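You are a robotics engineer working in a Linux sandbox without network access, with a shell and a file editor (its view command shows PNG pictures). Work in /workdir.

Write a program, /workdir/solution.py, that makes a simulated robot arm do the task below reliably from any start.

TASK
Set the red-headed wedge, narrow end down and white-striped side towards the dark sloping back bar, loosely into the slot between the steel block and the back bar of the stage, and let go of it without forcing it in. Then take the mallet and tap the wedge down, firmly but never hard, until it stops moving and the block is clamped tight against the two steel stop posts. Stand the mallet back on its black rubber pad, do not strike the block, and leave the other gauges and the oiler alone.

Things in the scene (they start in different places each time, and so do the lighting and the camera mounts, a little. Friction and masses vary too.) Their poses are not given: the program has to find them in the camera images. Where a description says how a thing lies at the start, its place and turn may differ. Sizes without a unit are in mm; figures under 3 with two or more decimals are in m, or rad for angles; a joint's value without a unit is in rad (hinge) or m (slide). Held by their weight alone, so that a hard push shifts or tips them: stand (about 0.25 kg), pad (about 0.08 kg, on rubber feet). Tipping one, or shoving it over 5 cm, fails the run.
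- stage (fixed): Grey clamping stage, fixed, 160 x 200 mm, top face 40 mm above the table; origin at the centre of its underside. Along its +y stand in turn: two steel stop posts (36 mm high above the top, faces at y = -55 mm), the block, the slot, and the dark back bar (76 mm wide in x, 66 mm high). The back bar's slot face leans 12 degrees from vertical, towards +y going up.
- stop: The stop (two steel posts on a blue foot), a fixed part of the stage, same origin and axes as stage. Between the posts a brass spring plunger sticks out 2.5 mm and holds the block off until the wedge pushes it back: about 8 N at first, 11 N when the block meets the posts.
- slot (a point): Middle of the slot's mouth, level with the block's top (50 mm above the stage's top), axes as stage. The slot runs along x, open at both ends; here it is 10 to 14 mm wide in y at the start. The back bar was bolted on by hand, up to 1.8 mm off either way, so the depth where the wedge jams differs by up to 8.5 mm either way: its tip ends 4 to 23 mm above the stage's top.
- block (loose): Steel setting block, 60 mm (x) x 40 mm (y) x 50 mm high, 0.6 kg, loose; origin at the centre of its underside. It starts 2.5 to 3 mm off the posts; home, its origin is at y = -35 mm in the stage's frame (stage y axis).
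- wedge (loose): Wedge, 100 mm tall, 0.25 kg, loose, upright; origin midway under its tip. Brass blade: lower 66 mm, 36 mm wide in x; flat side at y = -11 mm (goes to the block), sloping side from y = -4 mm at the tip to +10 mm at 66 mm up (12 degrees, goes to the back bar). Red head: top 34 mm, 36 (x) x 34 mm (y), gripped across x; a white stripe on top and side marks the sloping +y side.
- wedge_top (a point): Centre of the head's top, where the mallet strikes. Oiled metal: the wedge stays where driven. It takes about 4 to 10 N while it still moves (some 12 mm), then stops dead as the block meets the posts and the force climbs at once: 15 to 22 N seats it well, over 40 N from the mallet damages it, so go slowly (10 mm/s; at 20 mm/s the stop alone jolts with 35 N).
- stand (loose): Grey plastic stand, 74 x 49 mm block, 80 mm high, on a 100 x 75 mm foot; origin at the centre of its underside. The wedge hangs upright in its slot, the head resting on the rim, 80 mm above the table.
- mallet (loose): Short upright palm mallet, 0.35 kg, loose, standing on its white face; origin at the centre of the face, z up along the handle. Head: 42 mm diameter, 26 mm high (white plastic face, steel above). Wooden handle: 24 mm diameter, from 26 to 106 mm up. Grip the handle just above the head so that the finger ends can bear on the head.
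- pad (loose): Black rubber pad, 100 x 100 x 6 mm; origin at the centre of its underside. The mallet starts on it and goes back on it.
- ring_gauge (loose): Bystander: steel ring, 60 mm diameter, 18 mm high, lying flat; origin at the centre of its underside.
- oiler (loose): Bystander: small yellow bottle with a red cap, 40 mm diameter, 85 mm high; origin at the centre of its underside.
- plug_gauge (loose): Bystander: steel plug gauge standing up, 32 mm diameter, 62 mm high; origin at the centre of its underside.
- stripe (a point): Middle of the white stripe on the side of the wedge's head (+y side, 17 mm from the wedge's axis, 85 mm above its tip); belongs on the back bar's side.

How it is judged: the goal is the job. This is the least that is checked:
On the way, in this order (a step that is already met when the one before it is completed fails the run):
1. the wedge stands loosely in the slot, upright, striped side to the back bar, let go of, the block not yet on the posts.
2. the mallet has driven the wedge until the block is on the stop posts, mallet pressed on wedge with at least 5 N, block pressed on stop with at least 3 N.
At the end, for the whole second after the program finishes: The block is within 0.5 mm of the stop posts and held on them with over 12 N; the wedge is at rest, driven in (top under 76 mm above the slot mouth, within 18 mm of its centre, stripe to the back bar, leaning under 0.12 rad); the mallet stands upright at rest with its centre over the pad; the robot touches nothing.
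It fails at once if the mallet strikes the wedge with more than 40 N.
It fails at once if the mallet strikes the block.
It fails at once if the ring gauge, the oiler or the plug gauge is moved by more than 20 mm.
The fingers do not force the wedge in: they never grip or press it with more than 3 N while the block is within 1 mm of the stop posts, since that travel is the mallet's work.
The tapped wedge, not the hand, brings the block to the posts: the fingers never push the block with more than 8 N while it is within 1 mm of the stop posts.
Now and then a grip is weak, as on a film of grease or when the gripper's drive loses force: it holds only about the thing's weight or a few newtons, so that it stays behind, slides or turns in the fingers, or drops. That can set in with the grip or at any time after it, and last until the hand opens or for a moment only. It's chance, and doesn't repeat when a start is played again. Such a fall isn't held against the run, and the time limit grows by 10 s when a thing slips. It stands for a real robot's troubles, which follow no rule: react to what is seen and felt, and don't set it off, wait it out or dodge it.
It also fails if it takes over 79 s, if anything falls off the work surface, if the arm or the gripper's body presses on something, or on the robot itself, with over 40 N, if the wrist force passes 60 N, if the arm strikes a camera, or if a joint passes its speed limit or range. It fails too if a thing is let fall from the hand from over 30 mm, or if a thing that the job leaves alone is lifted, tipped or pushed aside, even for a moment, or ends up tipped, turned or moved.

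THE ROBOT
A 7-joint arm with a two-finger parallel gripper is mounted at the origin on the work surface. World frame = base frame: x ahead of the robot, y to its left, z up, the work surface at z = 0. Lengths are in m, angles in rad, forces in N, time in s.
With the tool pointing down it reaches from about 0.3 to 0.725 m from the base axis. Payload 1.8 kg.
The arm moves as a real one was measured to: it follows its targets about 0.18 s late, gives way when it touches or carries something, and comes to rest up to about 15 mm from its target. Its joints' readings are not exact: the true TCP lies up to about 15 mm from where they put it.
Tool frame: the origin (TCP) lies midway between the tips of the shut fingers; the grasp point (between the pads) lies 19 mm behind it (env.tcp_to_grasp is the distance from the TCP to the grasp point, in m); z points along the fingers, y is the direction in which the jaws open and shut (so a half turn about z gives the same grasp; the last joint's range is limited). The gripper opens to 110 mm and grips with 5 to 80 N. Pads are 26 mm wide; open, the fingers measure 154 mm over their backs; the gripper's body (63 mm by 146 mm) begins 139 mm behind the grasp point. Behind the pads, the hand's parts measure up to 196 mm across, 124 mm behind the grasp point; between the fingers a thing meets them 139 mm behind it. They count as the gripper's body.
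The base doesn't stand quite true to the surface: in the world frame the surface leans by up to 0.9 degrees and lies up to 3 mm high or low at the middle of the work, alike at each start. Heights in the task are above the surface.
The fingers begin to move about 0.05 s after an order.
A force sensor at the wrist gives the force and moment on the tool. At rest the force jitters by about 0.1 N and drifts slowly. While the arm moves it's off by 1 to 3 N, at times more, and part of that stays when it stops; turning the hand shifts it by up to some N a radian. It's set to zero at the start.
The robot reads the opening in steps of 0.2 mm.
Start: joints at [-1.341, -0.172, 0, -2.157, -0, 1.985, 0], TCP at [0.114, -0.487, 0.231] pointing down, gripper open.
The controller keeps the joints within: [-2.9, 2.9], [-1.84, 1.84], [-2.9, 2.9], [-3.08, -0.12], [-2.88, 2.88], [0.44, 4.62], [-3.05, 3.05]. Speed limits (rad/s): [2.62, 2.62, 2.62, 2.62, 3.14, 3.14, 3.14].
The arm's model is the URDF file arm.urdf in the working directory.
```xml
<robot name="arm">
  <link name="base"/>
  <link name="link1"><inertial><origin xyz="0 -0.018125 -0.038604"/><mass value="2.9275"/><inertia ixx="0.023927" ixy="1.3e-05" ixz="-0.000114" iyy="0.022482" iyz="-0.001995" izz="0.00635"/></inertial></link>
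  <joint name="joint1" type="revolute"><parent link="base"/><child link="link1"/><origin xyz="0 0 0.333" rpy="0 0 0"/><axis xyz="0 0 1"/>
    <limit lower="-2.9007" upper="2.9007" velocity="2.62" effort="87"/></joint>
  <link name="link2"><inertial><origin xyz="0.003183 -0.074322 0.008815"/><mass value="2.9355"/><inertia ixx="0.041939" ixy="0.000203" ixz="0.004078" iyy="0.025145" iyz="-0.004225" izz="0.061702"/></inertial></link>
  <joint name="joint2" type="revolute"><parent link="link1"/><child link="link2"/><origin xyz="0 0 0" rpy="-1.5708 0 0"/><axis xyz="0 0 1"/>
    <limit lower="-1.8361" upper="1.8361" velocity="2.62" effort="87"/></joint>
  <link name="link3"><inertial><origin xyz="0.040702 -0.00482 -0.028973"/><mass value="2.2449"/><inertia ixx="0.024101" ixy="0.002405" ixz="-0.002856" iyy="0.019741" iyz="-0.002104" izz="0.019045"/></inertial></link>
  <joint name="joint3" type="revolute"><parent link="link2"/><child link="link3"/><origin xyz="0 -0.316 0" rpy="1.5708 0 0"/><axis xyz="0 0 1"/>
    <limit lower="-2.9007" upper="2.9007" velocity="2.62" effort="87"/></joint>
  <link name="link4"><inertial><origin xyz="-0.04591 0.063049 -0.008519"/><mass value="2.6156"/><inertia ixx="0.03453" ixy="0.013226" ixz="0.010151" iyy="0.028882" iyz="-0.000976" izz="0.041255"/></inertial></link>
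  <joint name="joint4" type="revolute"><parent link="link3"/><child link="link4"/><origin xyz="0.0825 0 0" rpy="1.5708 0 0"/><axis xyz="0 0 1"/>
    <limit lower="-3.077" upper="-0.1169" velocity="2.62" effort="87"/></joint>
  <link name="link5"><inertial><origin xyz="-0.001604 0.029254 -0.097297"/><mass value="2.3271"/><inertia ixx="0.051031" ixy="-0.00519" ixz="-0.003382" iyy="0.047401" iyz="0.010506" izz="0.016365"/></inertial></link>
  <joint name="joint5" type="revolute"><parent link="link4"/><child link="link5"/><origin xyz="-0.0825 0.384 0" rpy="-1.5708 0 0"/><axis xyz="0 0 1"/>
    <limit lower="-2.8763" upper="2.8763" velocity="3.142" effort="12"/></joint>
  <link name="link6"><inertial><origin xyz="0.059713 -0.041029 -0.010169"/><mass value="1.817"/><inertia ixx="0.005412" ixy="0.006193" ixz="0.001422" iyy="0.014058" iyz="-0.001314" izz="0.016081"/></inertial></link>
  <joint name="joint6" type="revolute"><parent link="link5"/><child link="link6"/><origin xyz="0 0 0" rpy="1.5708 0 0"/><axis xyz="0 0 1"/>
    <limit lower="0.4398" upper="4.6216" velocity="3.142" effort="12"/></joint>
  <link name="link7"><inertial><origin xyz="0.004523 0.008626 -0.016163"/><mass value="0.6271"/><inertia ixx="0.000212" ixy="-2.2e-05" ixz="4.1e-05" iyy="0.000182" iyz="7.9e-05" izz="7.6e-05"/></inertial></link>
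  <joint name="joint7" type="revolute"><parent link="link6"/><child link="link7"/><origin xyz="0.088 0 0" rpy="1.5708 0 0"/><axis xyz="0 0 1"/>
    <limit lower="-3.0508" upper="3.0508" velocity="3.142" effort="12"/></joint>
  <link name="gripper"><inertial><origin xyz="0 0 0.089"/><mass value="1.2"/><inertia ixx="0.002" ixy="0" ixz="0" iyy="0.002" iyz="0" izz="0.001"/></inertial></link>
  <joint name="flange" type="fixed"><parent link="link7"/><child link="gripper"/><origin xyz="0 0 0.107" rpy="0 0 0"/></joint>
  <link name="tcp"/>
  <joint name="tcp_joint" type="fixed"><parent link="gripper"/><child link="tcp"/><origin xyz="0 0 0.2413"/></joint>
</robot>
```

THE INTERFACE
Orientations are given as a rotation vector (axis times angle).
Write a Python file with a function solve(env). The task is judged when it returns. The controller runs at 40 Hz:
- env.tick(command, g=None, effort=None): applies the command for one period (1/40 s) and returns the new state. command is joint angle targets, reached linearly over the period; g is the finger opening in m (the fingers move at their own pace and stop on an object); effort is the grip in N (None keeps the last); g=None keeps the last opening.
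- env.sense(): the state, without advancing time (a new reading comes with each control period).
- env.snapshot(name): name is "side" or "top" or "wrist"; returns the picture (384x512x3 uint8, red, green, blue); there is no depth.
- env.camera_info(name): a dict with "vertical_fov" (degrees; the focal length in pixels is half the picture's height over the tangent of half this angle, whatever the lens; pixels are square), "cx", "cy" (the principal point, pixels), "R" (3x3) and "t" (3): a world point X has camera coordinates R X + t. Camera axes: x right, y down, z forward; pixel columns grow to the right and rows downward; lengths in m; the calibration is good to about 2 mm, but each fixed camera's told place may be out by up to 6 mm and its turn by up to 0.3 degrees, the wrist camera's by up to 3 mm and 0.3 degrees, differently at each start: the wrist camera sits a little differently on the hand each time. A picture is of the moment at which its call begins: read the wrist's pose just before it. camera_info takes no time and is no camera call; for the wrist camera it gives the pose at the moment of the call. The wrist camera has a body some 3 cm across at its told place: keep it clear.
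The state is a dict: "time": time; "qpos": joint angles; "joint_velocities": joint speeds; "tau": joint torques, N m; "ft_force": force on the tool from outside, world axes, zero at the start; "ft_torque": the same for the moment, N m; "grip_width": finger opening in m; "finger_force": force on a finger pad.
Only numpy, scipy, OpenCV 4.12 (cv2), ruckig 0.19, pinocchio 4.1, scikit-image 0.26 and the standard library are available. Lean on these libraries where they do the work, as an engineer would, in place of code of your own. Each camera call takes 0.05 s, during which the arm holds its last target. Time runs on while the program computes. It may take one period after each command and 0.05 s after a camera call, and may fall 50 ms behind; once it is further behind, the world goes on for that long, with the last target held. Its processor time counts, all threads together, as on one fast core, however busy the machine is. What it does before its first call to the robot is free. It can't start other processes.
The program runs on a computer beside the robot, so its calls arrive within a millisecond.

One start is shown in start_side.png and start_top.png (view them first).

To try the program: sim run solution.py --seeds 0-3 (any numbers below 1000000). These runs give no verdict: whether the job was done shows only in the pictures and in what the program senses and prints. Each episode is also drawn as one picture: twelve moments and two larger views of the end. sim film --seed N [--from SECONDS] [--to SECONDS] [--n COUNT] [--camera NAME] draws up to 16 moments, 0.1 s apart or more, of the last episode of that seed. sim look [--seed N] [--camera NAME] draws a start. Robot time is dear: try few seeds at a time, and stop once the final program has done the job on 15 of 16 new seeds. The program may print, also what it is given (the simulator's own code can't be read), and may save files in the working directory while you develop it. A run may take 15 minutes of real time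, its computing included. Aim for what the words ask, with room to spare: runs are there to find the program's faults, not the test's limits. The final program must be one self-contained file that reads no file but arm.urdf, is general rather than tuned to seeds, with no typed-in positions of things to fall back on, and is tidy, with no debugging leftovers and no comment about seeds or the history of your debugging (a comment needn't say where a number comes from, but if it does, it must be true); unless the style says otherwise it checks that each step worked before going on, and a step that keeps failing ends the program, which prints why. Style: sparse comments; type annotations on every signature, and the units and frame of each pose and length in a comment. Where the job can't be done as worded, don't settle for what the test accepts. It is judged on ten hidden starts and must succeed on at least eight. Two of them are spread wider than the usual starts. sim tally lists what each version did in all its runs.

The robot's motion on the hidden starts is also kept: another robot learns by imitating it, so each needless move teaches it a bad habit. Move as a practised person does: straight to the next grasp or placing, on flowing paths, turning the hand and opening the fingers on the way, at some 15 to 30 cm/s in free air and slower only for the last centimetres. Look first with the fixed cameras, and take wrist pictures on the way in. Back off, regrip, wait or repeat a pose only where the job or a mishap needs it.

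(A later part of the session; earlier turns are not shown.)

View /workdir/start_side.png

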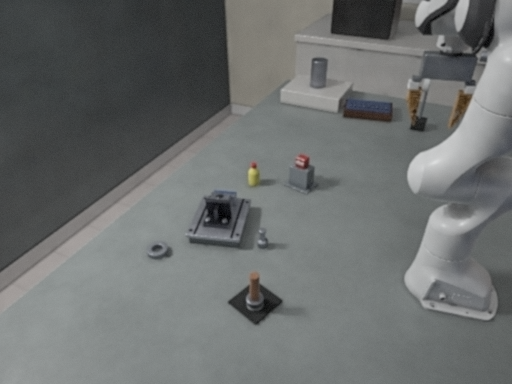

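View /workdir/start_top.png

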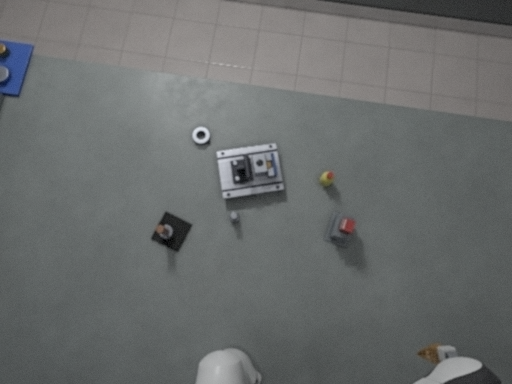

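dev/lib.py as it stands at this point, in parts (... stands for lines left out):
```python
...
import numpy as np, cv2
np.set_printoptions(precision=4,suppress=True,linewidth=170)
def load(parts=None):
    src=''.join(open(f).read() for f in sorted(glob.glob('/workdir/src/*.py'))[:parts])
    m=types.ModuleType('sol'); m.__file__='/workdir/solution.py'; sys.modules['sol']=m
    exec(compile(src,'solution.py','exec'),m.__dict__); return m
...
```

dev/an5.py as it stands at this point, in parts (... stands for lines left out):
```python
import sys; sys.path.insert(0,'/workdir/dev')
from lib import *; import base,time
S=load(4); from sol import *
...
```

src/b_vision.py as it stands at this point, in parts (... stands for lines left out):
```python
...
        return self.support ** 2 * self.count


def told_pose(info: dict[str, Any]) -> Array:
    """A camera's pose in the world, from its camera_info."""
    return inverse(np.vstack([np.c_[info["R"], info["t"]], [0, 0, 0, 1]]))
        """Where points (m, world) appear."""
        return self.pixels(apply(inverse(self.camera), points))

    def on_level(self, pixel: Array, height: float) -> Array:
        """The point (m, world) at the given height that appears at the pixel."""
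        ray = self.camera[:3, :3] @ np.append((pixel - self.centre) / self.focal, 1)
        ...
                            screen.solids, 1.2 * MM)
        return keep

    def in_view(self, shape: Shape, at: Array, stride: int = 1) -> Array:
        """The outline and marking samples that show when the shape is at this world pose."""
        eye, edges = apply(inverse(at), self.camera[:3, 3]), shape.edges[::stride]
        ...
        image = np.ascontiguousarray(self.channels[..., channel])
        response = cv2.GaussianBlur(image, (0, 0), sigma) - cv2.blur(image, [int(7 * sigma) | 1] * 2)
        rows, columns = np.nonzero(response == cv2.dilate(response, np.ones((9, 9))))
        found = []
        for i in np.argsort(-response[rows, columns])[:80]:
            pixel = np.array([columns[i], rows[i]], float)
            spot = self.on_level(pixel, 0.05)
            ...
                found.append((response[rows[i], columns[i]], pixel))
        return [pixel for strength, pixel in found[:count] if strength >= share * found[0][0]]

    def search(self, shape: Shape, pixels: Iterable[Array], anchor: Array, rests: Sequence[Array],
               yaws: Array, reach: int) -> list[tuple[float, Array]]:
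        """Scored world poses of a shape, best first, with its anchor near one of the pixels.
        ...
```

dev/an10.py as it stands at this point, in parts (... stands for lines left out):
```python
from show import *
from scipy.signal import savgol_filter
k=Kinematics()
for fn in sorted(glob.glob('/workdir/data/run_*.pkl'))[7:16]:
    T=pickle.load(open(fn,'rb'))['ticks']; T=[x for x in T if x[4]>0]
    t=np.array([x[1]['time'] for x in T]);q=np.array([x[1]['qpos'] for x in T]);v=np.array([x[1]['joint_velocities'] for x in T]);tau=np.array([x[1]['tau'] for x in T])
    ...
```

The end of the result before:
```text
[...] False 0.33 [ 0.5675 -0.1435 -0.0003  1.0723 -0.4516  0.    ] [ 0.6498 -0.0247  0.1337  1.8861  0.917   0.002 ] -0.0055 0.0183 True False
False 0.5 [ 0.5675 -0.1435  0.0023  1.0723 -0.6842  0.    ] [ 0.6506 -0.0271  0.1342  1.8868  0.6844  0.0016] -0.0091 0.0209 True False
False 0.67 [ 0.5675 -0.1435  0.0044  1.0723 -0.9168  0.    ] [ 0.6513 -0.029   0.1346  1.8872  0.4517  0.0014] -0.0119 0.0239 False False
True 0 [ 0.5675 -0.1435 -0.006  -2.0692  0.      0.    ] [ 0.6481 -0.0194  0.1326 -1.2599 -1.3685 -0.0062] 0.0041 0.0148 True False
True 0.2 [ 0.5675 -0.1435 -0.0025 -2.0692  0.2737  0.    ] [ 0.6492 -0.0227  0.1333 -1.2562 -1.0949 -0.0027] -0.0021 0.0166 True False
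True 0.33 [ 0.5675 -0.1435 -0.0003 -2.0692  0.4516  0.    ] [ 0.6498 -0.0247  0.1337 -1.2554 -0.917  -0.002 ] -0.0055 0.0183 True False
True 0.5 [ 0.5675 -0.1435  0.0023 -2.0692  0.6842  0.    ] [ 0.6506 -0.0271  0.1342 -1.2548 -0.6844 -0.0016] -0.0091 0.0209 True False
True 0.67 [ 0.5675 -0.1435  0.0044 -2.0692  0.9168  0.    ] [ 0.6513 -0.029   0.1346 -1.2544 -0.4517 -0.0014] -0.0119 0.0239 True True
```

```bash
cd /workdir; python dev/show.py 222717_2648 4.5 20
```

View /workdir/pics/a.png

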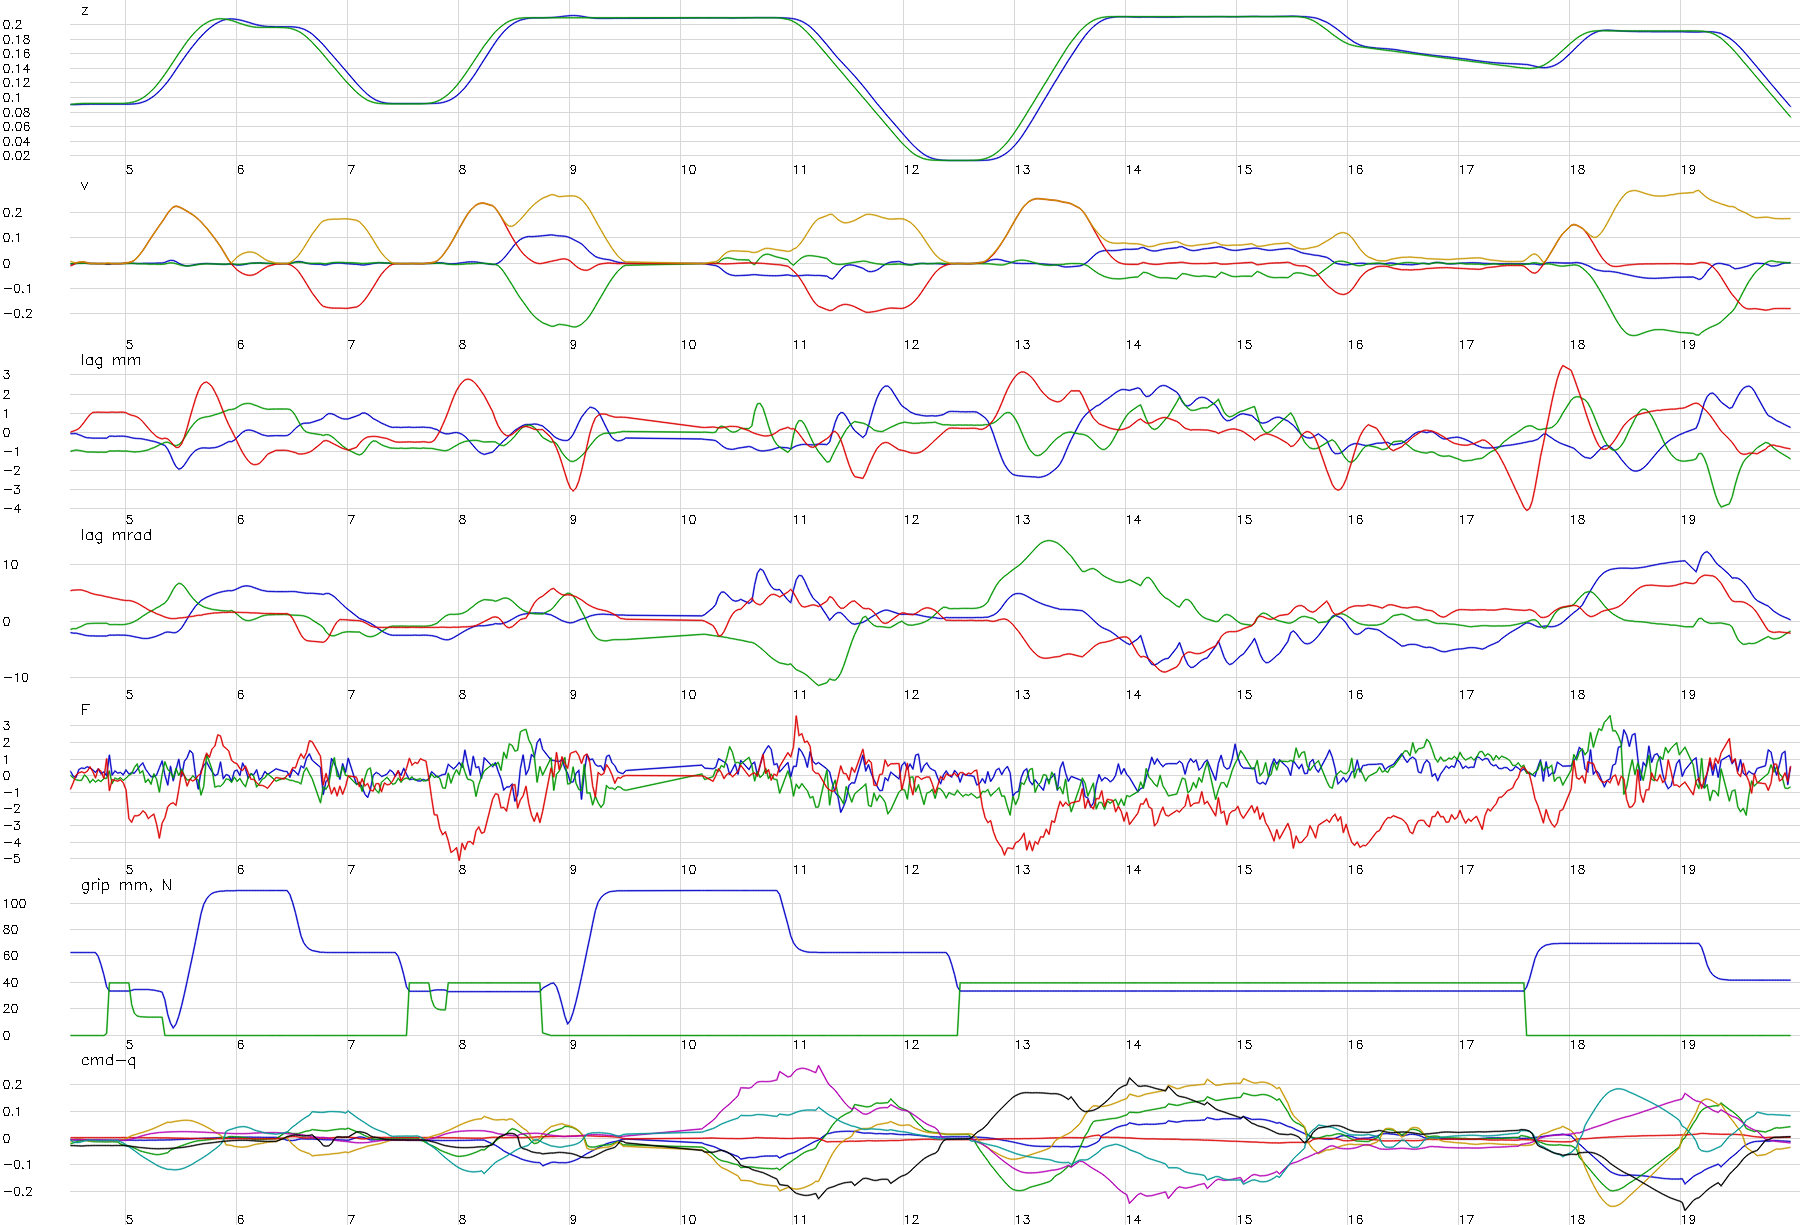

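```bash
cd /workdir; cat > dev/ed.py <<'E'
def sub(fn,a,b):
    fn='/workdir/src/'+fn; s=open(fn).read(); assert s.count(a)==1,(s.count(a),a); open(fn,'w').write(s.replace(a,b))
def between(fn,a,b,new):
    fn='/workdir/src/'+fn; s=open(fn).read(); i=s.index(a); j=s.index(b,i); open(fn,'w').write(s[:i]+new+s[j:])
E
python - <<'E'
import sys; sys.path.insert(0,'/workdir/dev')
from ed import *
V,M,A,J='b_vision.py','c_models.py','e_arm.py','f_job.py'
between(V,"    def on_level(","    def in_view(",'''    def on_level(self, pixels: Array, height: float) -> Array:
        """The points (m, world) at the given height that appear at the pixels."""
        rays = np.insert((pixels - self.centre) / self.focal, 2, 1, -1) @ self.camera[:3, :3].T
        depth = (height - self.camera[2, 3]) / np.minimum(rays[..., 2:], -1e-3)
        return self.camera[:3, 3] + depth * rays

    def shows(self, points: Array, margin: float = 1.2 * MM) -> Array:
        """Which points (m, world) are in the picture and margin m clear of every screen."""
        pixels = self.project(points)
        keep = ((pixels > 3) & (pixels < self.size - 4)).all(1)
        for screen, at in self.screens:
            local = inverse(at)
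            keep &= ~hidden(apply(local, points), apply(local, self.camera[:3, 3]),
                            screen.solids, margin)
        return keep

''')
between(V,"        found = []\n","    def search(",'''        order = np.argsort(-response[rows, columns])[:80]
        pixels, strength = np.c_[columns, rows][order], response[rows, columns][order]
        spots = self.on_level(pixels, 0.05)
        keep = np.flatnonzero(within_reach(spots) & self.shows(spots))[:count]
        return [pixels[i] for i in keep if strength[i] >= share * strength[keep[0]]]

    def clutter(self) -> Array:
        """Points (m, world) on the outlines of whatever else stands within the arm's reach."""
        spread = cv2.morphologyEx(self.channels, cv2.MORPH_GRADIENT, np.ones((3, 3))).max(2)
        points = self.on_level(2 * np.argwhere(spread[::2, ::2] > 0.2)[:, ::-1], 0.03)
        points = points[within_reach(points)]
        return points[self.shows(points, 0.014)]

''')
sub(V,"def told_pose(",'''def within_reach(points: Array) -> Array:
    """Which points (m, world) lie over the part of the table in front of the arm."""
    radii = np.hypot(points[:, 0], points[:, 1])
    return (points[:, 0] > 0.15) & (radii > 0.25) & (radii < 0.86)


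def told_pose(''')
sub(M,"[[-15, 17, 80], [15, 17, 80], [15, 17, 90], [-15, 17, 90]]","[[-15, 17, 79], [15, 17, 79], [15, 17, 91], [-15, 17, 91]]")
sub(M,"OILER = cylinder(20, 0, 85)\n","")
sub(M,'''    rests = [pose(17 * MM * Z, side * np.pi / 2 * X) for side in (1, -1)]
''','''    rests = [pose(11 * MM * Z, (np.pi / 2 - 0.09) * X), pose(-4 * MM * Z, (0.31 - np.pi / 2) * X)]
''')
sub(M,"pose(21 * MM * Z, np.pi / 2 * X), pose()]","pose(23 * MM * Z, (np.pi / 2 + 0.1) * X), pose()]")
sub(M,"    width: float","    side_height: float  # m from its z axis down to what it lies on, at side_grip\n    width: float")
sub(M,"76 * MM, 35 * MM","76 * MM, 19 * MM, 35 * MM"); sub(M,"44 * MM, 24 * MM","44 * MM, 19 * MM, 24 * MM")
sub(A,"q - JOINT_LOW, JOINT_HIGH - q) / 0.2, 0.01","q - JOINT_LOW, JOINT_HIGH - q) / 0.15, 0.01")
sub(A,"tool_pose(place), 0.17)","tool_pose(place), 0.19)")
sub(A,"(1, 1, 4, 3, 3)","(1, 1, 3.3, 2.6, 2.6)")
between(A,"        self.input.max_acceleration","        self.time_left = 0.0","")
between(A,"    def aim(self, goal","    def advance(",'''    def aim(self, goal: Array | float, speed: float, end_speed: float = 0.0,
            haste: float = 1.0) -> None:
        """Head for goal (m and rad, world) at up to speed, to pass it at end_speed (m/s)."""
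        goal, limits = np.atleast_1d(goal), speed * self.scale
        if len(goal) > 1:
            limits[:2] *= np.maximum(np.abs(unit((goal - self.position)[:2])), 0.5)
        self.input.target_position = list(goal)
        self.input.target_velocity = [end_speed] * len(goal)
        self.input.max_velocity = list(limits)
        self.input.max_acceleration = list(0.7 * haste * self.scale)
        self.input.max_jerk = list(4.0 * haste ** 2 * self.scale)
        self.time_left = self.plan().duration

    def plan(self) -> ruckig.Trajectory:
        trajectory = ruckig.Trajectory(len(self.scale))
        self.generator.calculate(self.input, trajectory)
        return trajectory

    def halt(self) -> None:
        self.aim(self.position, FAST, haste=1.6)
        self.input.control_interface = ruckig.ControlInterface.Velocity
        braking = self.plan()
        self.input.control_interface = ruckig.ControlInterface.Position
        self.aim(np.array(braking.at_time(braking.duration)[0]), FAST, haste=1.7)

''')
sub(J,"        self.oiler = pose(top.on_level(warm[0], 0.04) - 0.04 * Z)\n",'''        self.bystanders = top.behind(
            *self.stage_screens(), (STAND, self.stand), (WEDGE, self.wedge.pose), (PAD, self.pad),
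            (MALLET, self.mallet.pose)).clutter()
''')
sub(J,'''        warm = top.blobs(WARM, 0.024, 6)
        mallets, pads = [], []
        for score, at in top.search(STANDING_MALLET, warm, 0.095 * Z, [pose(PAD_TOP * Z)],
                                    turns(1), 5)[:3]:''','''        mallets, pads = [], []
        for score, at in top.search(STANDING_MALLET, top.blobs(WARM, 0.024, 6), 0.095 * Z,
                                    [pose(PAD_TOP * Z)], turns(1), 5)[:3]:''')
between(J,"            for rest, height in product(thing.rests","        return max(fits",'''            for rest, height in product(thing.rests, [0.0, STAGE_TOP][:1 + near_stage]):
                standing = lean_of(rest) < UPRIGHT
                shape, spread = (thing.standing, 0.01) if standing else (thing.shape, 0.1)
                matches = picture.search(shape, [pixel], thing.middle * Z,
                                         [pose((self.stage[2, 3] + height) * Z) @ rest],
                                         turns(1 if standing else 36), reach)
                fits += [picture.fit(shape, at, [0.006] * 3 + [spread] * 3, 0, thing.middle)
                         for score, at in matches[:3] if score > 0.2]
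''')
between(J,"    def clearance(","# ---------------------------------------------------------------- the job",'''    def clearance(self, points: Array, thing: Thing) -> float:
        """Room (m) between world points and all that stands about, the thing apart."""
        others = [*self.stage_screens(), (STAND, self.stand), (PAD, self.pad)]
        others += [(other.shape, other.pose) for other in (self.wedge, self.mallet)
                   if other is not thing]
        low = points[points[:, 2] < 0.09, None, :2]
        to_bystanders = np.linalg.norm(low - self.bystanders[:, :2], axis=2).min(initial=1.0)
        return min(to_bystanders - 0.012,
                   *(shape.distance(apply(inverse(at), points)) for shape, at in others))


''')
sub(J,"MAX_TWIST = 2.85","MAX_TWIST = 2.94")
sub(J,"        self.unloaded = 0.0","        self.alert = -np.inf  # s: until when the held thing is suspected of slipping\n        self.clamped = False\n        self.unloaded = 0.0")
sub(J,"np.arange(-20, 41, 2 if wedge else 1)","np.arange(-40, 41, 2 if wedge else 1)")
sub(J,'''            at = poses[scores.argmax()]
''','''            if self.arm.time < self.alert:
                at = poses[scores.argmax()]
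            self.alert = self.arm.time + 0.4
''')
between(J,"        arm = self.arm\n        if look and","        if np.linalg.norm(arm.force()) > (32",'''        arm = self.arm
        if self.held and arm.time < self.alert and not arm.pressing:
            look, period = look or (lambda picture: None), min(period, 0.15)
        if look and arm.time >= self.looked + period:
            look(self.wrist_picture())
        else:
            arm.tick()
        if self.held:
            weak = arm.state["finger_force"] < 0.45 * self.held.effort
            self.weak_for = (self.weak_for + DT) * weak
            if weak:
                self.alert = arm.time + 0.3
            if arm.width < self.held.width - 10 * MM:
                self.lost = self.held
                self.let_go(0.07)
                raise Mishap(f"the {self.lost.name} slipped out of the fingers")
''')
between(J,"    def travel(","    def rise(",'''    def hang(self) -> float:
        """How far (m) the held thing can reach below the TCP."""
        return float(np.linalg.norm(self.in_hand[:3, 3])) if self.held else 0.0

    def travel(self, goal: Callable[[], Array], look: Callable[[Picture], object],
               opening: float | None = None, end_speed: float = 0.0) -> None:
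        """Arch over whatever is on the way to goal(), a place that look refines as it comes near.

        opening: m, taken up on the way down. end_speed: m/s at which the hand sinks on arrival.
        """
        arm, scene, start, sent, hang = self.arm, self.scene, self.arm.place, goal(), self.hang()

        def target() -> Array:
            place = goal()
            place[3] = sent[3] + wrap(place[3] - sent[3])
            return place

        def advance() -> None:
            away = target() - arm.place
            if np.hypot(*away[:2]) < 0.11 and (away[2] < -0.015 or arm.level.time_left > 0.3):
                self.step(look)
            else:
                self.step((lambda picture: None) if self.held else None, 0.5)

        entry = sent[2]
        if np.abs((sent - start) / [1, 1, np.inf, 15, 15, 15]).max() > 0.008:
            entry = max(scene.headroom(sent, sent) + hang + 0.01, sent[2] + 0.008)
            cruise = max(scene.headroom(start, sent) + hang + 0.025, entry + 0.01, start[2])
            arm.height.aim(cruise, 0.25)
            while (arm.place[2] < scene.headroom(start, start) + hang - 0.02 or (
                    arm.height.time_left > 0.2 + np.hypot(*(sent - start)[:2]) / FAST)):
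                self.step()
            line = np.linspace(start[:2], sent[:2], 21)
            radii = np.hypot(*line.T)
            if radii.min() < min(0.34, radii[0] - 0.02, radii[-1] - 0.02):
                around_base = 0.39 * unit(line[radii.argmin()])
                arm.level.aim(np.r_[around_base, (start[3:] + sent[3:]) / 2], FAST)
                while arm.level.time_left > 0.65:
                    advance()
        arm.level.aim(np.delete(sent, 2), FAST)
        sinking = False
        while not sinking or arm.height.time_left > 0 or (arm.level.time_left > 0 and not end_speed):
            if self.hang() > hang + 0.007:
                arm.level.halt()
                return self.travel(goal, look, opening, end_speed)
            moved, sent = np.abs(target() - sent).max() > 1e-4, target()
            if moved:
                arm.level.aim(np.delete(sent, 2), FAST)
            due = arm.level.time_left <= min(max(0.0, arm.place[2] - entry) / SINK + 0.25, 0.8)
            if due and not sinking or sinking and moved and (
                    arm.height.time_left > 0.35 or not end_speed):
                sinking = True
                arm.height.aim(sent[2], SINK, -end_speed)
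                arm.opening = opening or arm.opening
            advance()

''')
between(J,"    def grasp_place(","    def squared(",'''    def grasp_place(self, thing: Thing, at: Array, flip: bool, share: float) -> Array:
        """The place for taking a thing at a world pose; flip: with the hand turned half round.

        A lying thing is taken with the hand leaning towards its top by share of its own lean.
        """
        if lean_of(at) < UPRIGHT:
            position = apply(at, thing.grip * Z)
            if thing is self.scene.mallet:
                return make_place(position, self.grip_yaw(position))
            return make_place(position, yaw_of(at) - np.pi / 2 + np.pi * flip)
        tilt = share * lean_of(at)
        position = apply(at, thing.side_grip * Z)
        position[2] += 0.005 + 0.013 * np.sin(tilt) - thing.side_height
        return make_place(position, np.arctan2(at[1, 2], at[0, 2]) + np.pi * flip,
                          tilt if flip else -tilt)

''')
sub(J,'''    def squared(self, thing: Thing, tool: Array) -> Array:
        """The thing in the tool frame once pads closing at this world pose have squared it."""
        upright = lean_of(thing.pose) < UPRIGHT
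        at = inverse(tool) @ (levelled(thing.pose, thing.grip) if upright else thing.pose)''','''    @staticmethod
    def squared(thing: Thing, at: Array, tool: Array) -> Array:
        """The thing in the tool frame once the pads have squared it; at and tool: world poses."""
        at = inverse(tool) @ (levelled(at, thing.grip) if lean_of(at) < UPRIGHT else at)''')
between(J,"    def plan_grasp(","    def find(",'''    def plan_grasp(self, thing: Thing, at: Array) -> Plan | None:
        """How to take a thing at a world pose so that it can be set down upright where it goes."""
        arm, scene, options = self.arm, self.scene, []
        for flip, share in product((False, True), (0.5, 0.4, 0.6, 0.3, 0.7)):
            grasp = self.grasp_place(thing, at, flip, share)
            in_hand = self.squared(thing, at, tool_pose(grasp))
            if thing is scene.wedge:
                ends = [place_of(scene.stage @ scene.slot_pose(0.06) @ inverse(in_hand))]
            else:
                ends = [self.standing_place(apply(scene.pad, PAD_TOP * Z), grasp[3] + turn, in_hand)
                        for turn in turns(8)]
            if lean_of(at) < UPRIGHT:
                if max(abs(twist_of(grasp)), abs(twist_of(ends[0]))) < MAX_TWIST or flip:
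                    return Plan(flip, 0.0, ends[0][3])
                continue
            for end in ends:
                room = min(self.room(grasp, thing), self.room(end, thing), 0.012)
                cost = (6 * abs(share - 0.5) + 0.3 * abs(end[3] - grasp[3]) + flip
                        + 0.2 * abs(grasp[3] - arm.place[3]) - 300 * room)
                if room > 0.002:
                    options.append((cost, Plan(flip, share, end[3]), grasp, end))
        options.sort(key=lambda option: option[0])
        return next((plan for _, plan, grasp, end in options[:40] if self.can_carry(grasp, end)), None)

    def room(self, place: Array, thing: Thing) -> float:
        """Room (m) around the hand at a place, the thing apart."""
        return self.scene.clearance(apply(tool_pose(place), HULL), thing)

    def can_carry(self, start: Array, end: Array) -> bool:
        """Whether the joints allow going to one place and from there over to another."""
        over_start, over_end = (np.r_[place[:2], 0.21, place[3:]] for place in (start, end))
        return self.arm.kin.can_follow(
            self.arm.path[-1], [self.arm.place, over_start, start, over_start, over_end, end])

    def grip(self, thing: Thing, flip: bool, share: float) -> None:
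        """Go to the thing and close the fingers on it, as grasp_place says."""
        arm, lying, seen = self.arm, lean_of(thing.pose) > UPRIGHT, []
        creep = 0.012 * lying  # m of slow descent, in case the fingers meet the table

        def goal() -> Array:
            return self.grasp_place(thing, thing.pose, flip, share) + np.r_[creep * Z, 0, 0, 0]

        def look(picture: Picture) -> None:
            seen.append(self.scene.see(thing, picture))

        away = goal() - arm.place
        just_let_go = np.hypot(*away[:2]) < 0.006 and arm.place[2] < apply(thing.pose, 0.1 * Z)[2]
        self.lost = thing
        room = 0.028 if thing is self.scene.wedge and not lying else 0.018
        self.travel(goal, look, thing.width + room, 0.025 * lying)
        if not (any(seen[-3:]) or just_let_go):
            raise Mishap(f"the {thing.name} is not where it was expected")
        if lying and self.lower(goal()[2] - creep, 0.025, 3.0):
            arm.height.aim(arm.tool[2, 3] + 2 * MM, 0.03)
        arm.opening, arm.effort = 0.0, thing.effort
        widths = deque(maxlen=4)
        for period in range(40):
            arm.tick()
            widths.append(arm.width)
            if period > 5 and np.ptp(widths) < 0.5 * MM:
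                break
        if not -7 * MM < arm.width - thing.width < 3 * MM:
            arm.opening = thing.width + 0.025
            raise Mishap(f"the fingers shut to {arm.width / MM:.0f} mm on the {thing.name}")
        self.held, self.lost = thing, None
        self.in_hand, arm.load = self.squared(thing, thing.pose, arm.tool), thing.weight

    def lift(self, thing: Thing, by: float, height: float) -> None:
        """Raise the held thing by m, making for a TCP height; put it back if the grip is weak."""
        arm = self.arm
        start, at = arm.tool[2, 3], arm.tool @ self.in_hand
        arm.height.aim(height, 0.25)
        while arm.place[2] < start + by and arm.height.time_left > 0:
            self.step()
            if self.weak_for > 0.11:
                arm.height.halt()
                while arm.height.time_left > 0:
                    self.step()
                self.lower(start, 0.05, 3.0 + thing.weight)
                self.release(thing.width + 0.018)
                thing.pose = at
                raise Mishap(f"the grip on the {thing.name} was too weak")

    def take(self, thing: Thing, bound_for: Array) -> float:
        """Pick the thing up for a world point; returns the hand's yaw for setting it down."""
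        plan = self.plan_grasp(thing, thing.pose)
        if plan is None:
            self.move_to_free_spot(thing)
            plan = self.plan_grasp(thing, thing.pose)
        if plan is None:
            raise Mishap(f"the {thing.name} lies where the hand cannot stand it up")
        self.grip(thing, plan.flip, plan.share)
        self.lift(thing, 0.06, self.scene.headroom(self.arm.place, bound_for) + self.hang() + 0.025)
        return plan.yaw

    def move_to_free_spot(self, thing: Thing) -> None:
        """Take a lying thing from straight above and lay it where it can be stood up."""
        arm, scene, at = self.arm, self.scene, thing.pose
        middle, heading = apply(at, 0.05 * Z), np.arctan2(at[1, 2], at[0, 2])
        rest = min(thing.rests, key=lambda rest: np.abs(rest[2, :3] - at[2, :3]).sum())
        rest = pose(turn=-np.arctan2(rest[1, 2], rest[0, 2]) * Z) @ rest
        spots = [pose((radius * np.cos(bearing), radius * np.sin(bearing), scene.stage[2, 3]),
                      (bearing + np.pi + turn) * Z) @ pose(-0.05 * X) @ rest
                 for radius, bearing, turn in product(
                     (0.44, 0.5, 0.56, 0.62), np.arange(-0.9, 0.91, 0.12), (0.0, 0.9, -0.9))]
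        spots = [spot for spot in spots
                 if scene.clearance(apply(spot, np.outer((0, 0.035, 0.07, 0.1), Z)), thing) > 0.045]
        spots.sort(key=lambda spot: np.linalg.norm(apply(spot, 0.05 * Z) - middle)
                   + 0.05 * abs(wrap(np.arctan2(spot[1, 2], spot[0, 2]) - heading)))
        for spot, flip in product(spots[:20], (False, True)):
            start, end = (self.grasp_place(thing, where, flip, 0.0) for where in (at, spot))
            if (self.room(start, thing) > -0.006 and self.can_carry(start, end)
                    and self.plan_grasp(thing, spot)):
                break
        else:
            self.lost = thing
            raise Mishap(f"the {thing.name} lies where the hand cannot get at it")
        self.grip(thing, flip, 0.0)
        self.lift(thing, 0.06, scene.headroom(start, end) + self.hang() + 0.025)
        end[2] += 0.02
        self.travel(end.copy, lambda picture: None, end_speed=0.02)
        if not self.lower(end[2] - 0.04, 0.02, 2.5):
            raise Mishap(f"the {thing.name} does not meet the table")
        self.release(thing.width + 0.02)
        self.find(thing)

''')
sub(J,"class Job:",'''@dataclass
class Plan:
    """A way to take a thing: flip and share for grasp_place, and the yaw for setting it down."""

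    flip: bool
    share: float
    yaw: float


class Job:''')
between(A,"    def follow(","class Glide",'''    def can_follow(self, q: Array, places: Sequence[Array]) -> bool:
        """Whether the joints, from q on, can keep up with straight moves through the places."""
        for start, end in zip(places, places[1:]):
            count = 1 + int(np.abs((end - start) / [0.03, 0.03, 0.03, 0.1, 0.08, 0.08]).max())
            for place in np.linspace(start, end, count + 1)[1:]:
                q = self.towards(q, tool_pose(place), 0.19)
                if np.abs(self.error(q, tool_pose(place))).max() > 0.003:
                    return False
            if np.minimum(q - JOINT_LOW, JOINT_HIGH - q).min() < 0.1:
                return False
        return True


''')
sub(J,'''            self.take(wedge)
            self.lift(wedge, 0.06 if lean_of(wedge.pose) < UPRIGHT else 0.02,
                      scene.headroom(arm.place, arm.place) + WEDGE_GRIP + 0.025)
''','''            self.take(wedge, scene.stage[:3, 3])
''')
sub(J,"look, np.linalg.norm(self.in_hand[:3, 3]),\n                    end_speed=0.02)","look, end_speed=0.02)")
between(J,"    def hold_mallet(","    def drive_wedge(","")
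sub(J,'''        arm, scene = self.arm, self.scene
        self.hold_mallet()
''','''        arm, scene, mallet = self.arm, self.scene, self.scene.mallet
        if self.clamped:
            return
        if lean_of(self.in_hand @ DOWN if self.held else mallet.pose) > UPRIGHT:
            self.return_mallet()
        if self.held is None:
            self.take(mallet, scene.stage[:3, 3])
''')
sub(J,"scene.see_stage, self.in_hand[2, 3], end_speed","scene.see_stage, end_speed")
sub(J,"goal()[2] - 0.02, TAP_SPEED","goal()[2] - 0.026, TAP_SPEED")
between(J,"        scene.mallet.pose = arm.tool @ self.in_hand\n","    def stand_mallet(",'''        self.clamped = force > SEAT_FORCE and seen and scene.block[1, 3] < HOME
        mallet.pose = arm.tool @ self.in_hand
        scene.set_wedge[2, 3] = (inverse(scene.stage) @ mallet.pose)[2, 3] - WEDGE_TOP
        scene.wedge.pose = scene.stage @ scene.set_wedge
        print("driven", arm.time, force, heights[0] - heights[-1], scene.block[:3, 3], scene.set_wedge[:3, 3])
        self.rise(heights[-1] + 0.025, until=heights[-1])
        arm.pressing = False
        self.lift(mallet, 0.008, heights[-1] + 0.025)
        if not self.clamped:
            raise Mishap("the block is not seen clamped on the posts")

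''')
between(J,"    def stand_mallet(","    def attempt(",'''    def return_mallet(self) -> None:
        arm, scene = self.arm, self.scene
        if self.held is None and scene.on_pad():
            return
        yaw = arm.place[3] if self.held else self.take(scene.mallet, scene.pad[:3, 3])

        def goal() -> Array:
            point = apply(scene.pad, (PAD_TOP + 5 * MM) * Z)
            upright = lean_of(self.in_hand @ DOWN) < UPRIGHT
            return self.standing_place(point, self.grip_yaw(point) if upright else yaw, self.in_hand)

        self.travel(goal, scene.see_pad, end_speed=0.014)
        if not self.lower(goal()[2] - 0.025, 0.014, 2.5):
            raise Mishap("the mallet does not meet its pad")
        self.release(0.06)
        self.rise(apply(scene.mallet.pose, HANDLE_TOP * Z)[2] + 0.02, 0.2)
        if not (scene.see(scene.mallet, self.wrist_picture()) and scene.on_pad()):
            self.lost = scene.mallet
            raise Mishap("the mallet does not stand on its pad")

''')
sub(J,"tries: int = 4","tries: int = 5")
E
cat > dev/mc.py <<'E'
from replay import *; import time
rng=np.random.default_rng(0); ims=[]; res={}
for fn in sorted(glob.glob('/workdir/data/run_*.pkl'))[9:21]:
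    L=pickle.load(open(fn,'rb')); j=job_at(L,6.); sc=j.scene
    top=j.fixed_picture('top'); im=L['pics'][0][3][...,::-1].copy()
    for p in top.project(sc.bystanders): im[int(p[1]),int(p[0])]=(0,0,255)
    ims.append(im[60:320,60:460])
    class Stop(Exception): pass
    def grip(*a): raise Stop
    j.grip=grip
    for th in (sc.wedge,sc.mallet):
        home=th.pose.copy()
        for k in range(8):
            while 1:
                c=home[:3,3]+(sc.stage[:3,3]-home[:3,3])*rng.random()+rng.normal(0,.04,3); c[2]=0
                rest=th.rests[rng.integers(len(th.rests)) if th is sc.wedge else 0]; at=pose(turn=rng.random()*6.28*Z)@rest; at=pose(c-apply(at,.05*Z)*[1,1,0])@at
                if sc.clearance(apply(at,np.outer((0,.035,.07,.1),Z)),th)>.019: break
            th.pose=at; t=time.process_time()
            if j.plan_grasp(th,at): r='direct'
            else:
                try: j.move_to_free_spot(th)
                except Stop: r='flat'
                except Mishap: r='none'; print(th.name,at[:3,3],at[:3,2],j.room(j.grasp_place(th,at,False,0),th))
            res.setdefault((th.name,r),[]).append(round(time.process_time()-t,1))
        th.pose=home
for k,v in res.items(): print(k,len(v),max(v),np.mean(v).round(2))
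grid(ims,4,'b.png')
E
python dev/mc.py
```

View /workdir/pics/b.png

```text
wedge [0.3755 0.036  0.018 ] [ 0.5238 -0.8519  0.    ] -0.009730617475797114
wedge [ 0.4765 -0.0922  0.018 ] [-0.9653  0.2613  0.    ] -0.00934567094092659
mallet [0.5368 0.2759 0.023 ] [-0.9129 -0.3957 -0.0998] -0.010537190386311915
mallet [0.5843 0.2264 0.023 ] [-0.8809  0.4627 -0.0998] -0.001552288479383962
mallet [0.5716 0.373  0.023 ] [ 0.0586 -0.9933 -0.0998] -0.008906694786554335
mallet [0.5726 0.2728 0.023 ] [-0.9763 -0.192  -0.0998] -0.008906192201958955
mallet [0.6211 0.2799 0.023 ] [-0.9391 -0.3287 -0.0998] 1.5549899748012325e-05
mallet [0.5689 0.3141 0.023 ] [ 0.9886  0.1125 -0.0998] 0.042424984576729385
mallet [0.5031 0.4734 0.023 ] [ 0.7324 -0.6736 -0.0998] -0.00787458727302897
mallet [0.6419 0.2848 0.023 ] [-0.9438 -0.3151 -0.0998] 0.02171843220515961
wedge [ 0.5795 -0.2922  0.018 ] [-0.9854  0.1702  0.    ] 0.008151708995539443
mallet [0.4808 0.2271 0.023 ] [-0.9157 -0.3892 -0.0998] 0.03905637446891594
mallet [0.5328 0.1028 0.023 ] [-0.3223 -0.9414 -0.0998] 0.003788165568070004
mallet [0.4577 0.2024 0.023 ] [-0.9949 -0.0127 -0.0998] 0.04745394305981544
mallet [0.3717 0.2754 0.023 ] [ 0.9922 -0.0742 -0.0998] -0.01144166741716691
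mallet [0.5136 0.1485 0.023 ] [-0.7108  0.6963 -0.0998] 0.06285376530905429
mallet [0.4306 0.2699 0.023 ] [ 0.3825 -0.9186 -0.0998] 0.05646254790958863
mallet [0.5337 0.1824 0.023 ] [-0.6216  0.7769 -0.0998] 0.08597015115812272
mallet [0.4492 0.2335 0.023 ] [ 0.9395 -0.3277 -0.0998] 0.05393014788175725
wedge [0.4037 0.2246 0.018 ] [ 0.482  -0.8762  0.    ] -0.005264812184035282
mallet [ 0.6548 -0.1787  0.023 ] [-0.976   0.1938 -0.0998] -0.0017623504262494257
mallet [ 0.5684 -0.1404  0.023 ] [ 0.9871 -0.1252 -0.0998] -0.008789601015865981
mallet [ 0.5567 -0.1679  0.023 ] [-0.9456 -0.3095 -0.0998] -0.010702604832526608
mallet [ 0.5429 -0.1309  0.023 ] [ 0.8119 -0.5752 -0.0998] -0.00558793034588331
mallet [ 0.5113 -0.1917  0.023 ] [ 0.9847  0.1427 -0.0998] -0.009204320812283038
mallet [ 0.6239 -0.1613  0.023 ] [-0.9554 -0.2779 -0.0998] 0.005034502836970826
mallet [ 0.5828 -0.1352  0.023 ] [-0.9659 -0.2387 -0.0998] 0.007120637126664563
mallet [ 0.5435 -0.1754  0.023 ] [-0.9676 -0.2319 -0.0998] -0.00949571092468086
wedge [ 0.4865  0.1456 -0.004 ] [0.6982 0.6476 0.3051] -0.01151705516801687
wedge [0.5831 0.2952 0.011 ] [-0.4966 -0.8633  0.0899] -0.00832548902849399
wedge [0.5058 0.1422 0.018 ] [0.9404 0.3401 0.    ] 0.030551579159635443
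wedge [0.5593 0.2014 0.018 ] [0.1718 0.9851 0.    ] -0.004228839807984727
mallet [ 0.5266 -0.2697  0.023 ] [ 0.1979  0.9751 -0.0998] 0.06006178568184141
mallet [ 0.368  -0.2022  0.023 ] [ 0.6943 -0.7127 -0.0998] 0.038073772910350426
mallet [ 0.4715 -0.1569  0.023 ] [ 0.5527 -0.8274 -0.0998] 0.03537201417972653
mallet [ 0.477 -0.28   0.023] [-0.9519  0.2897 -0.0998] 0.009879984042069117
mallet [ 0.3893 -0.2507  0.023 ] [ 0.8206  0.5627 -0.0998] 0.046622559188179605
mallet [ 0.4906 -0.2983  0.023 ] [-0.8829  0.4588 -0.0998] 0.005143480160311086
mallet [ 0.5244 -0.1862  0.023 ] [-0.748  -0.6561 -0.0998] 0.03767666731838859
mallet [ 0.4315 -0.2678  0.023 ] [ 0.5677  0.8172 -0.0998] 0.055846485912990004
wedge [0.6334 0.0472 0.018 ] [-0.9327 -0.3608  0.    ] 0.02986650229147865
wedge [0.5819 0.083  0.018 ] [ 0.9895 -0.1442  0.    ] 0.037521352286888576
mallet [ 0.6011 -0.2768  0.023 ] [ 0.1942 -0.9759 -0.0998] -0.003668043176507582
mallet [ 0.5659 -0.3346  0.023 ] [ 0.3475  0.9323 -0.0998] -0.009056238818838727
mallet [ 0.5894 -0.1543  0.023 ] [-0.9908 -0.0914 -0.0998] 0.011443401919168802
mallet [ 0.5849 -0.3415  0.023 ] [ 0.2134  0.9719 -0.0998] -0.010157486080224602
mallet [ 0.5566 -0.1833  0.023 ] [ 0.4486 -0.8882 -0.0998] -0.008941794467602217
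mallet [ 0.5812 -0.253   0.023 ] [ 0.1184 -0.9879 -0.0998] -0.010692211886092803
mallet [ 0.5572 -0.2074  0.023 ] [-0.3221  0.9414 -0.0998] 0.020639724874831747
mallet [ 0.6038 -0.3453  0.023 ] [ 0.5997 -0.794  -0.0998] 0.03364861001007298
wedge [ 0.5363 -0.1162  0.018 ] [-0.9864  0.1646  0.    ] -0.008550764908866283
wedge [ 0.5354 -0.1499  0.018 ] [-0.8798  0.4754  0.    ] -0.009990140868831335
wedge [ 0.3526 -0.2141  0.018 ] [0.8082 0.5888 0.    ] 0.03219387895851104
mallet [0.481  0.1896 0.023 ] [ 0.9462 -0.3078 -0.0998] -0.006594154964463941
mallet [0.661  0.1866 0.023 ] [-0.9567 -0.2736 -0.0998] -0.011544673423724103
mallet [0.4853 0.2529 0.023 ] [ 0.468  -0.878  -0.0998] -0.009072740713454881
mallet [0.6727 0.3672 0.023 ] [-0.8683  0.4859 -0.0998] -0.002269398041415925
mallet [0.6446 0.0772 0.023 ] [-0.34    0.9351 -0.0998] 0.0006708547519666125
mallet [0.5884 0.1596 0.023 ] [-0.9678  0.231  -0.0998] -0.011035218140554835
mallet [0.6635 0.1895 0.023 ] [-0.1478 -0.984  -0.0998] 0.013329405363536564
mallet [0.3998 0.2644 0.023 ] [ 0.9725 -0.2104 -0.0998] 0.0391966596201975
wedge [ 0.5711 -0.2912  0.018 ] [-0.9987  0.051   0.    ] -0.0031585035699000404
wedge [ 0.4858 -0.2612  0.018 ] [0.2188 0.9758 0.    ] 0.04997497708681005
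mallet [0.5569 0.1192 0.023 ] [-0.4472  0.8889 -0.0998] 0.018741174186775473
mallet [0.406  0.1457 0.023 ] [ 0.9769  0.1892 -0.0998] 0.025030641599834032
mallet [0.4946 0.1821 0.023 ] [ 0.7381  0.6673 -0.0998] -0.009916328911386234
mallet [0.5463 0.1947 0.023 ] [ 0.7255 -0.681  -0.0998] 0.01631192044416012
mallet [0.4398 0.2102 0.023 ] [ 0.9894 -0.1058 -0.0998] -0.011255326683990277
mallet [0.5253 0.3488 0.023 ] [-0.0705  0.9925 -0.0998] 0.01609888669872965
mallet [0.4714 0.1641 0.023 ] [ 0.9301  0.3535 -0.0998] 0.00764294007915315
mallet [0.438  0.1153 0.023 ] [ 0.246   0.9641 -0.0998] 0.026110219649111383
wedge [ 0.408  -0.1788  0.018 ] [0.2273 0.9738 0.    ] 0.02892935295249456
wedge [ 0.5377 -0.1505 -0.004 ] [ 0.8167 -0.4898  0.3051] -0.007760064880081002
mallet [0.6822 0.1732 0.023 ] [-0.8587 -0.5026 -0.0998] 0.03166845878904814
mallet [0.4152 0.0688 0.023 ] [ 0.9943  0.037  -0.0998] 0.0007615975295110784
mallet [0.6015 0.2057 0.023 ] [ 0.1366 -0.9856 -0.0998] 0.0036263988957222944
mallet [0.5956 0.256  0.023 ] [ 0.7345 -0.6712 -0.0998] 0.011339390605307191
mallet [0.4816 0.1113 0.023 ] [ 0.9322  0.3478 -0.0998] -0.009804014087386351
mallet [0.3541 0.1591 0.023 ] [ 0.0965  0.9903 -0.0998] -0.0073084674859496615
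mallet [0.3446 0.1793 0.023 ] [ 0.3423  0.9343 -0.0998] -0.009442904243000491
mallet [0.3489 0.2408 0.023 ] [ 0.4703 -0.8768 -0.0998] -0.010183497800658513
wedge [0.6641 0.1682 0.018 ] [-0.7836 -0.6213  0.    ] -0.005389732041021638
mallet [ 0.5541 -0.1676  0.023 ] [ 0.1245 -0.9872 -0.0998] -0.009048326635320902
mallet [ 0.511  -0.1455  0.023 ] [ 0.5769 -0.8107 -0.0998] -0.009441198989168613
mallet [ 0.531  -0.1613  0.023 ] [ 0.6312 -0.7692 -0.0998] -0.007387064367955043
mallet [ 0.5786 -0.0844  0.023 ] [-0.6435  0.7589 -0.0998] 0.006144639322849768
mallet [ 0.5435 -0.2266  0.023 ] [-0.2957  0.95   -0.0998] -0.010210883686233059
mallet [ 0.6089 -0.2272  0.023 ] [-0.4804  0.8713 -0.0998] 0.001225728040975274
mallet [ 0.5552 -0.2357  0.023 ] [ 0.1518  0.9834 -0.0998] -0.003931455746662147
mallet [ 0.5435 -0.2023  0.023 ] [ 0.0402  0.9942 -0.0998] 0.005842508397627812
wedge [0.4787 0.2972 0.018 ] [ 0.032  -0.9995  0.    ] -0.006817689930227441
wedge [0.5872 0.3496 0.018 ] [-0.5039 -0.8637  0.    ] 0.0001396284326424333
wedge [0.5668 0.2695 0.018 ] [0.4197 0.9077 0.    ] 0.0065427604528812446
wedge [ 0.4617  0.19   -0.004 ] [0.4959 0.813  0.3051] -0.007037306831408031
mallet [ 0.5736 -0.1689  0.023 ] [-0.3022  0.948  -0.0998] -0.008759957784046514
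mallet [ 0.5304 -0.0893  0.023 ] [ 0.8244  0.5571 -0.0998] 0.030268342727796382
mallet [ 0.4868 -0.108   0.023 ] [ 0.6068  0.7886 -0.0998] 0.025600633386845945
mallet [ 0.4728 -0.1087  0.023 ] [ 0.1282  0.9867 -0.0998] -0.00952243811357546
mallet [ 0.5344 -0.0724  0.023 ] [ 0.8923  0.4403 -0.0998] 0.014741336736153673
mallet [ 0.5628 -0.032   0.023 ] [-0.6914 -0.7155 -0.0998] 0.03589853850790367
mallet [ 0.4672 -0.0106  0.023 ] [ 0.9415 -0.3218 -0.0998] 0.0009132161234170835
mallet [ 0.5024 -0.0948  0.023 ] [ 0.9845  0.1442 -0.0998] 0.02012535341506379
wedge [ 0.5662 -0.2361  0.018 ] [ 0.8005 -0.5993  0.    ] -0.007409561013716628
wedge [ 0.5413 -0.1874  0.018 ] [ 0.8998 -0.4364  0.    ] 0.029014809908095504
wedge [ 0.4985 -0.2241  0.018 ] [ 0.9697 -0.2445  0.    ] -0.003590689075653429
mallet [0.5951 0.1756 0.023 ] [-0.7344  0.6714 -0.0998] 0.039387569452489515
mallet [0.5619 0.1065 0.023 ] [ 0.4084  0.9073 -0.0998] 0.045482569658550576
mallet [0.4357 0.2293 0.023 ] [ 0.3523  0.9306 -0.0998] 0.03331412345365385
mallet [0.4235 0.1822 0.023 ] [ 0.5833  0.8061 -0.0998] 0.07442895546761374
mallet [0.5366 0.1566 0.023 ] [-0.7767 -0.6219 -0.0998] 0.03639630187735394
mallet [0.5124 0.0683 0.023 ] [-0.1218  0.9875 -0.0998] 0.026858807557866893
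mallet [0.5237 0.1163 0.023 ] [-0.8064  0.5829 -0.0998] 0.03042325263862038
mallet [0.5865 0.1533 0.023 ] [-0.7062 -0.7009 -0.0998] 0.002775047928171126
wedge [0.4039 0.3962 0.011 ] [0.9896 0.1124 0.0899] -0.006172378551814309
wedge [ 0.5416  0.2007 -0.004 ] [-0.9202  0.2454  0.3051] -0.01109432260706307
wedge [0.6057 0.2679 0.011 ] [-0.6813 -0.7265  0.0899] -0.008846678965035498
wedge [ 0.6026  0.2739 -0.004 ] [-0.7478 -0.5897  0.3051] -0.009903991603253073
mallet [ 0.5038 -0.0752  0.023 ] [-0.0489  0.9938 -0.0998] -0.008002602169875838
mallet [ 0.4407 -0.0134  0.023 ] [ 0.8881  0.4487 -0.0998] 0.0252447035671567
mallet [ 0.5684 -0.1541  0.023 ] [ 0.041  -0.9942 -0.0998] -0.00010729292406470858
mallet [ 0.5027 -0.0445  0.023 ] [ 0.8237 -0.5582 -0.0998] -0.00697660449222648
mallet [ 0.5589 -0.0888  0.023 ] [ 0.6779 -0.7284 -0.0998] 0.02397306599447541
mallet [ 0.4768 -0.0448  0.023 ] [ 0.9291 -0.3561 -0.0998] -0.008327854411904565
mallet [ 0.6211 -0.0975  0.023 ] [-0.4837 -0.8695 -0.0998] 0.03280383974175874
mallet [ 0.5384 -0.137   0.023 ] [ 0.5379  0.8371 -0.0998] 0.025422592287814533
('wedge', 'none') 29 2.5 0.91
('wedge', 'flat') 46 1.2 0.33
('wedge', 'direct') 21 0.0 0.0
('mallet', 'none') 96 2.2 1.2
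```

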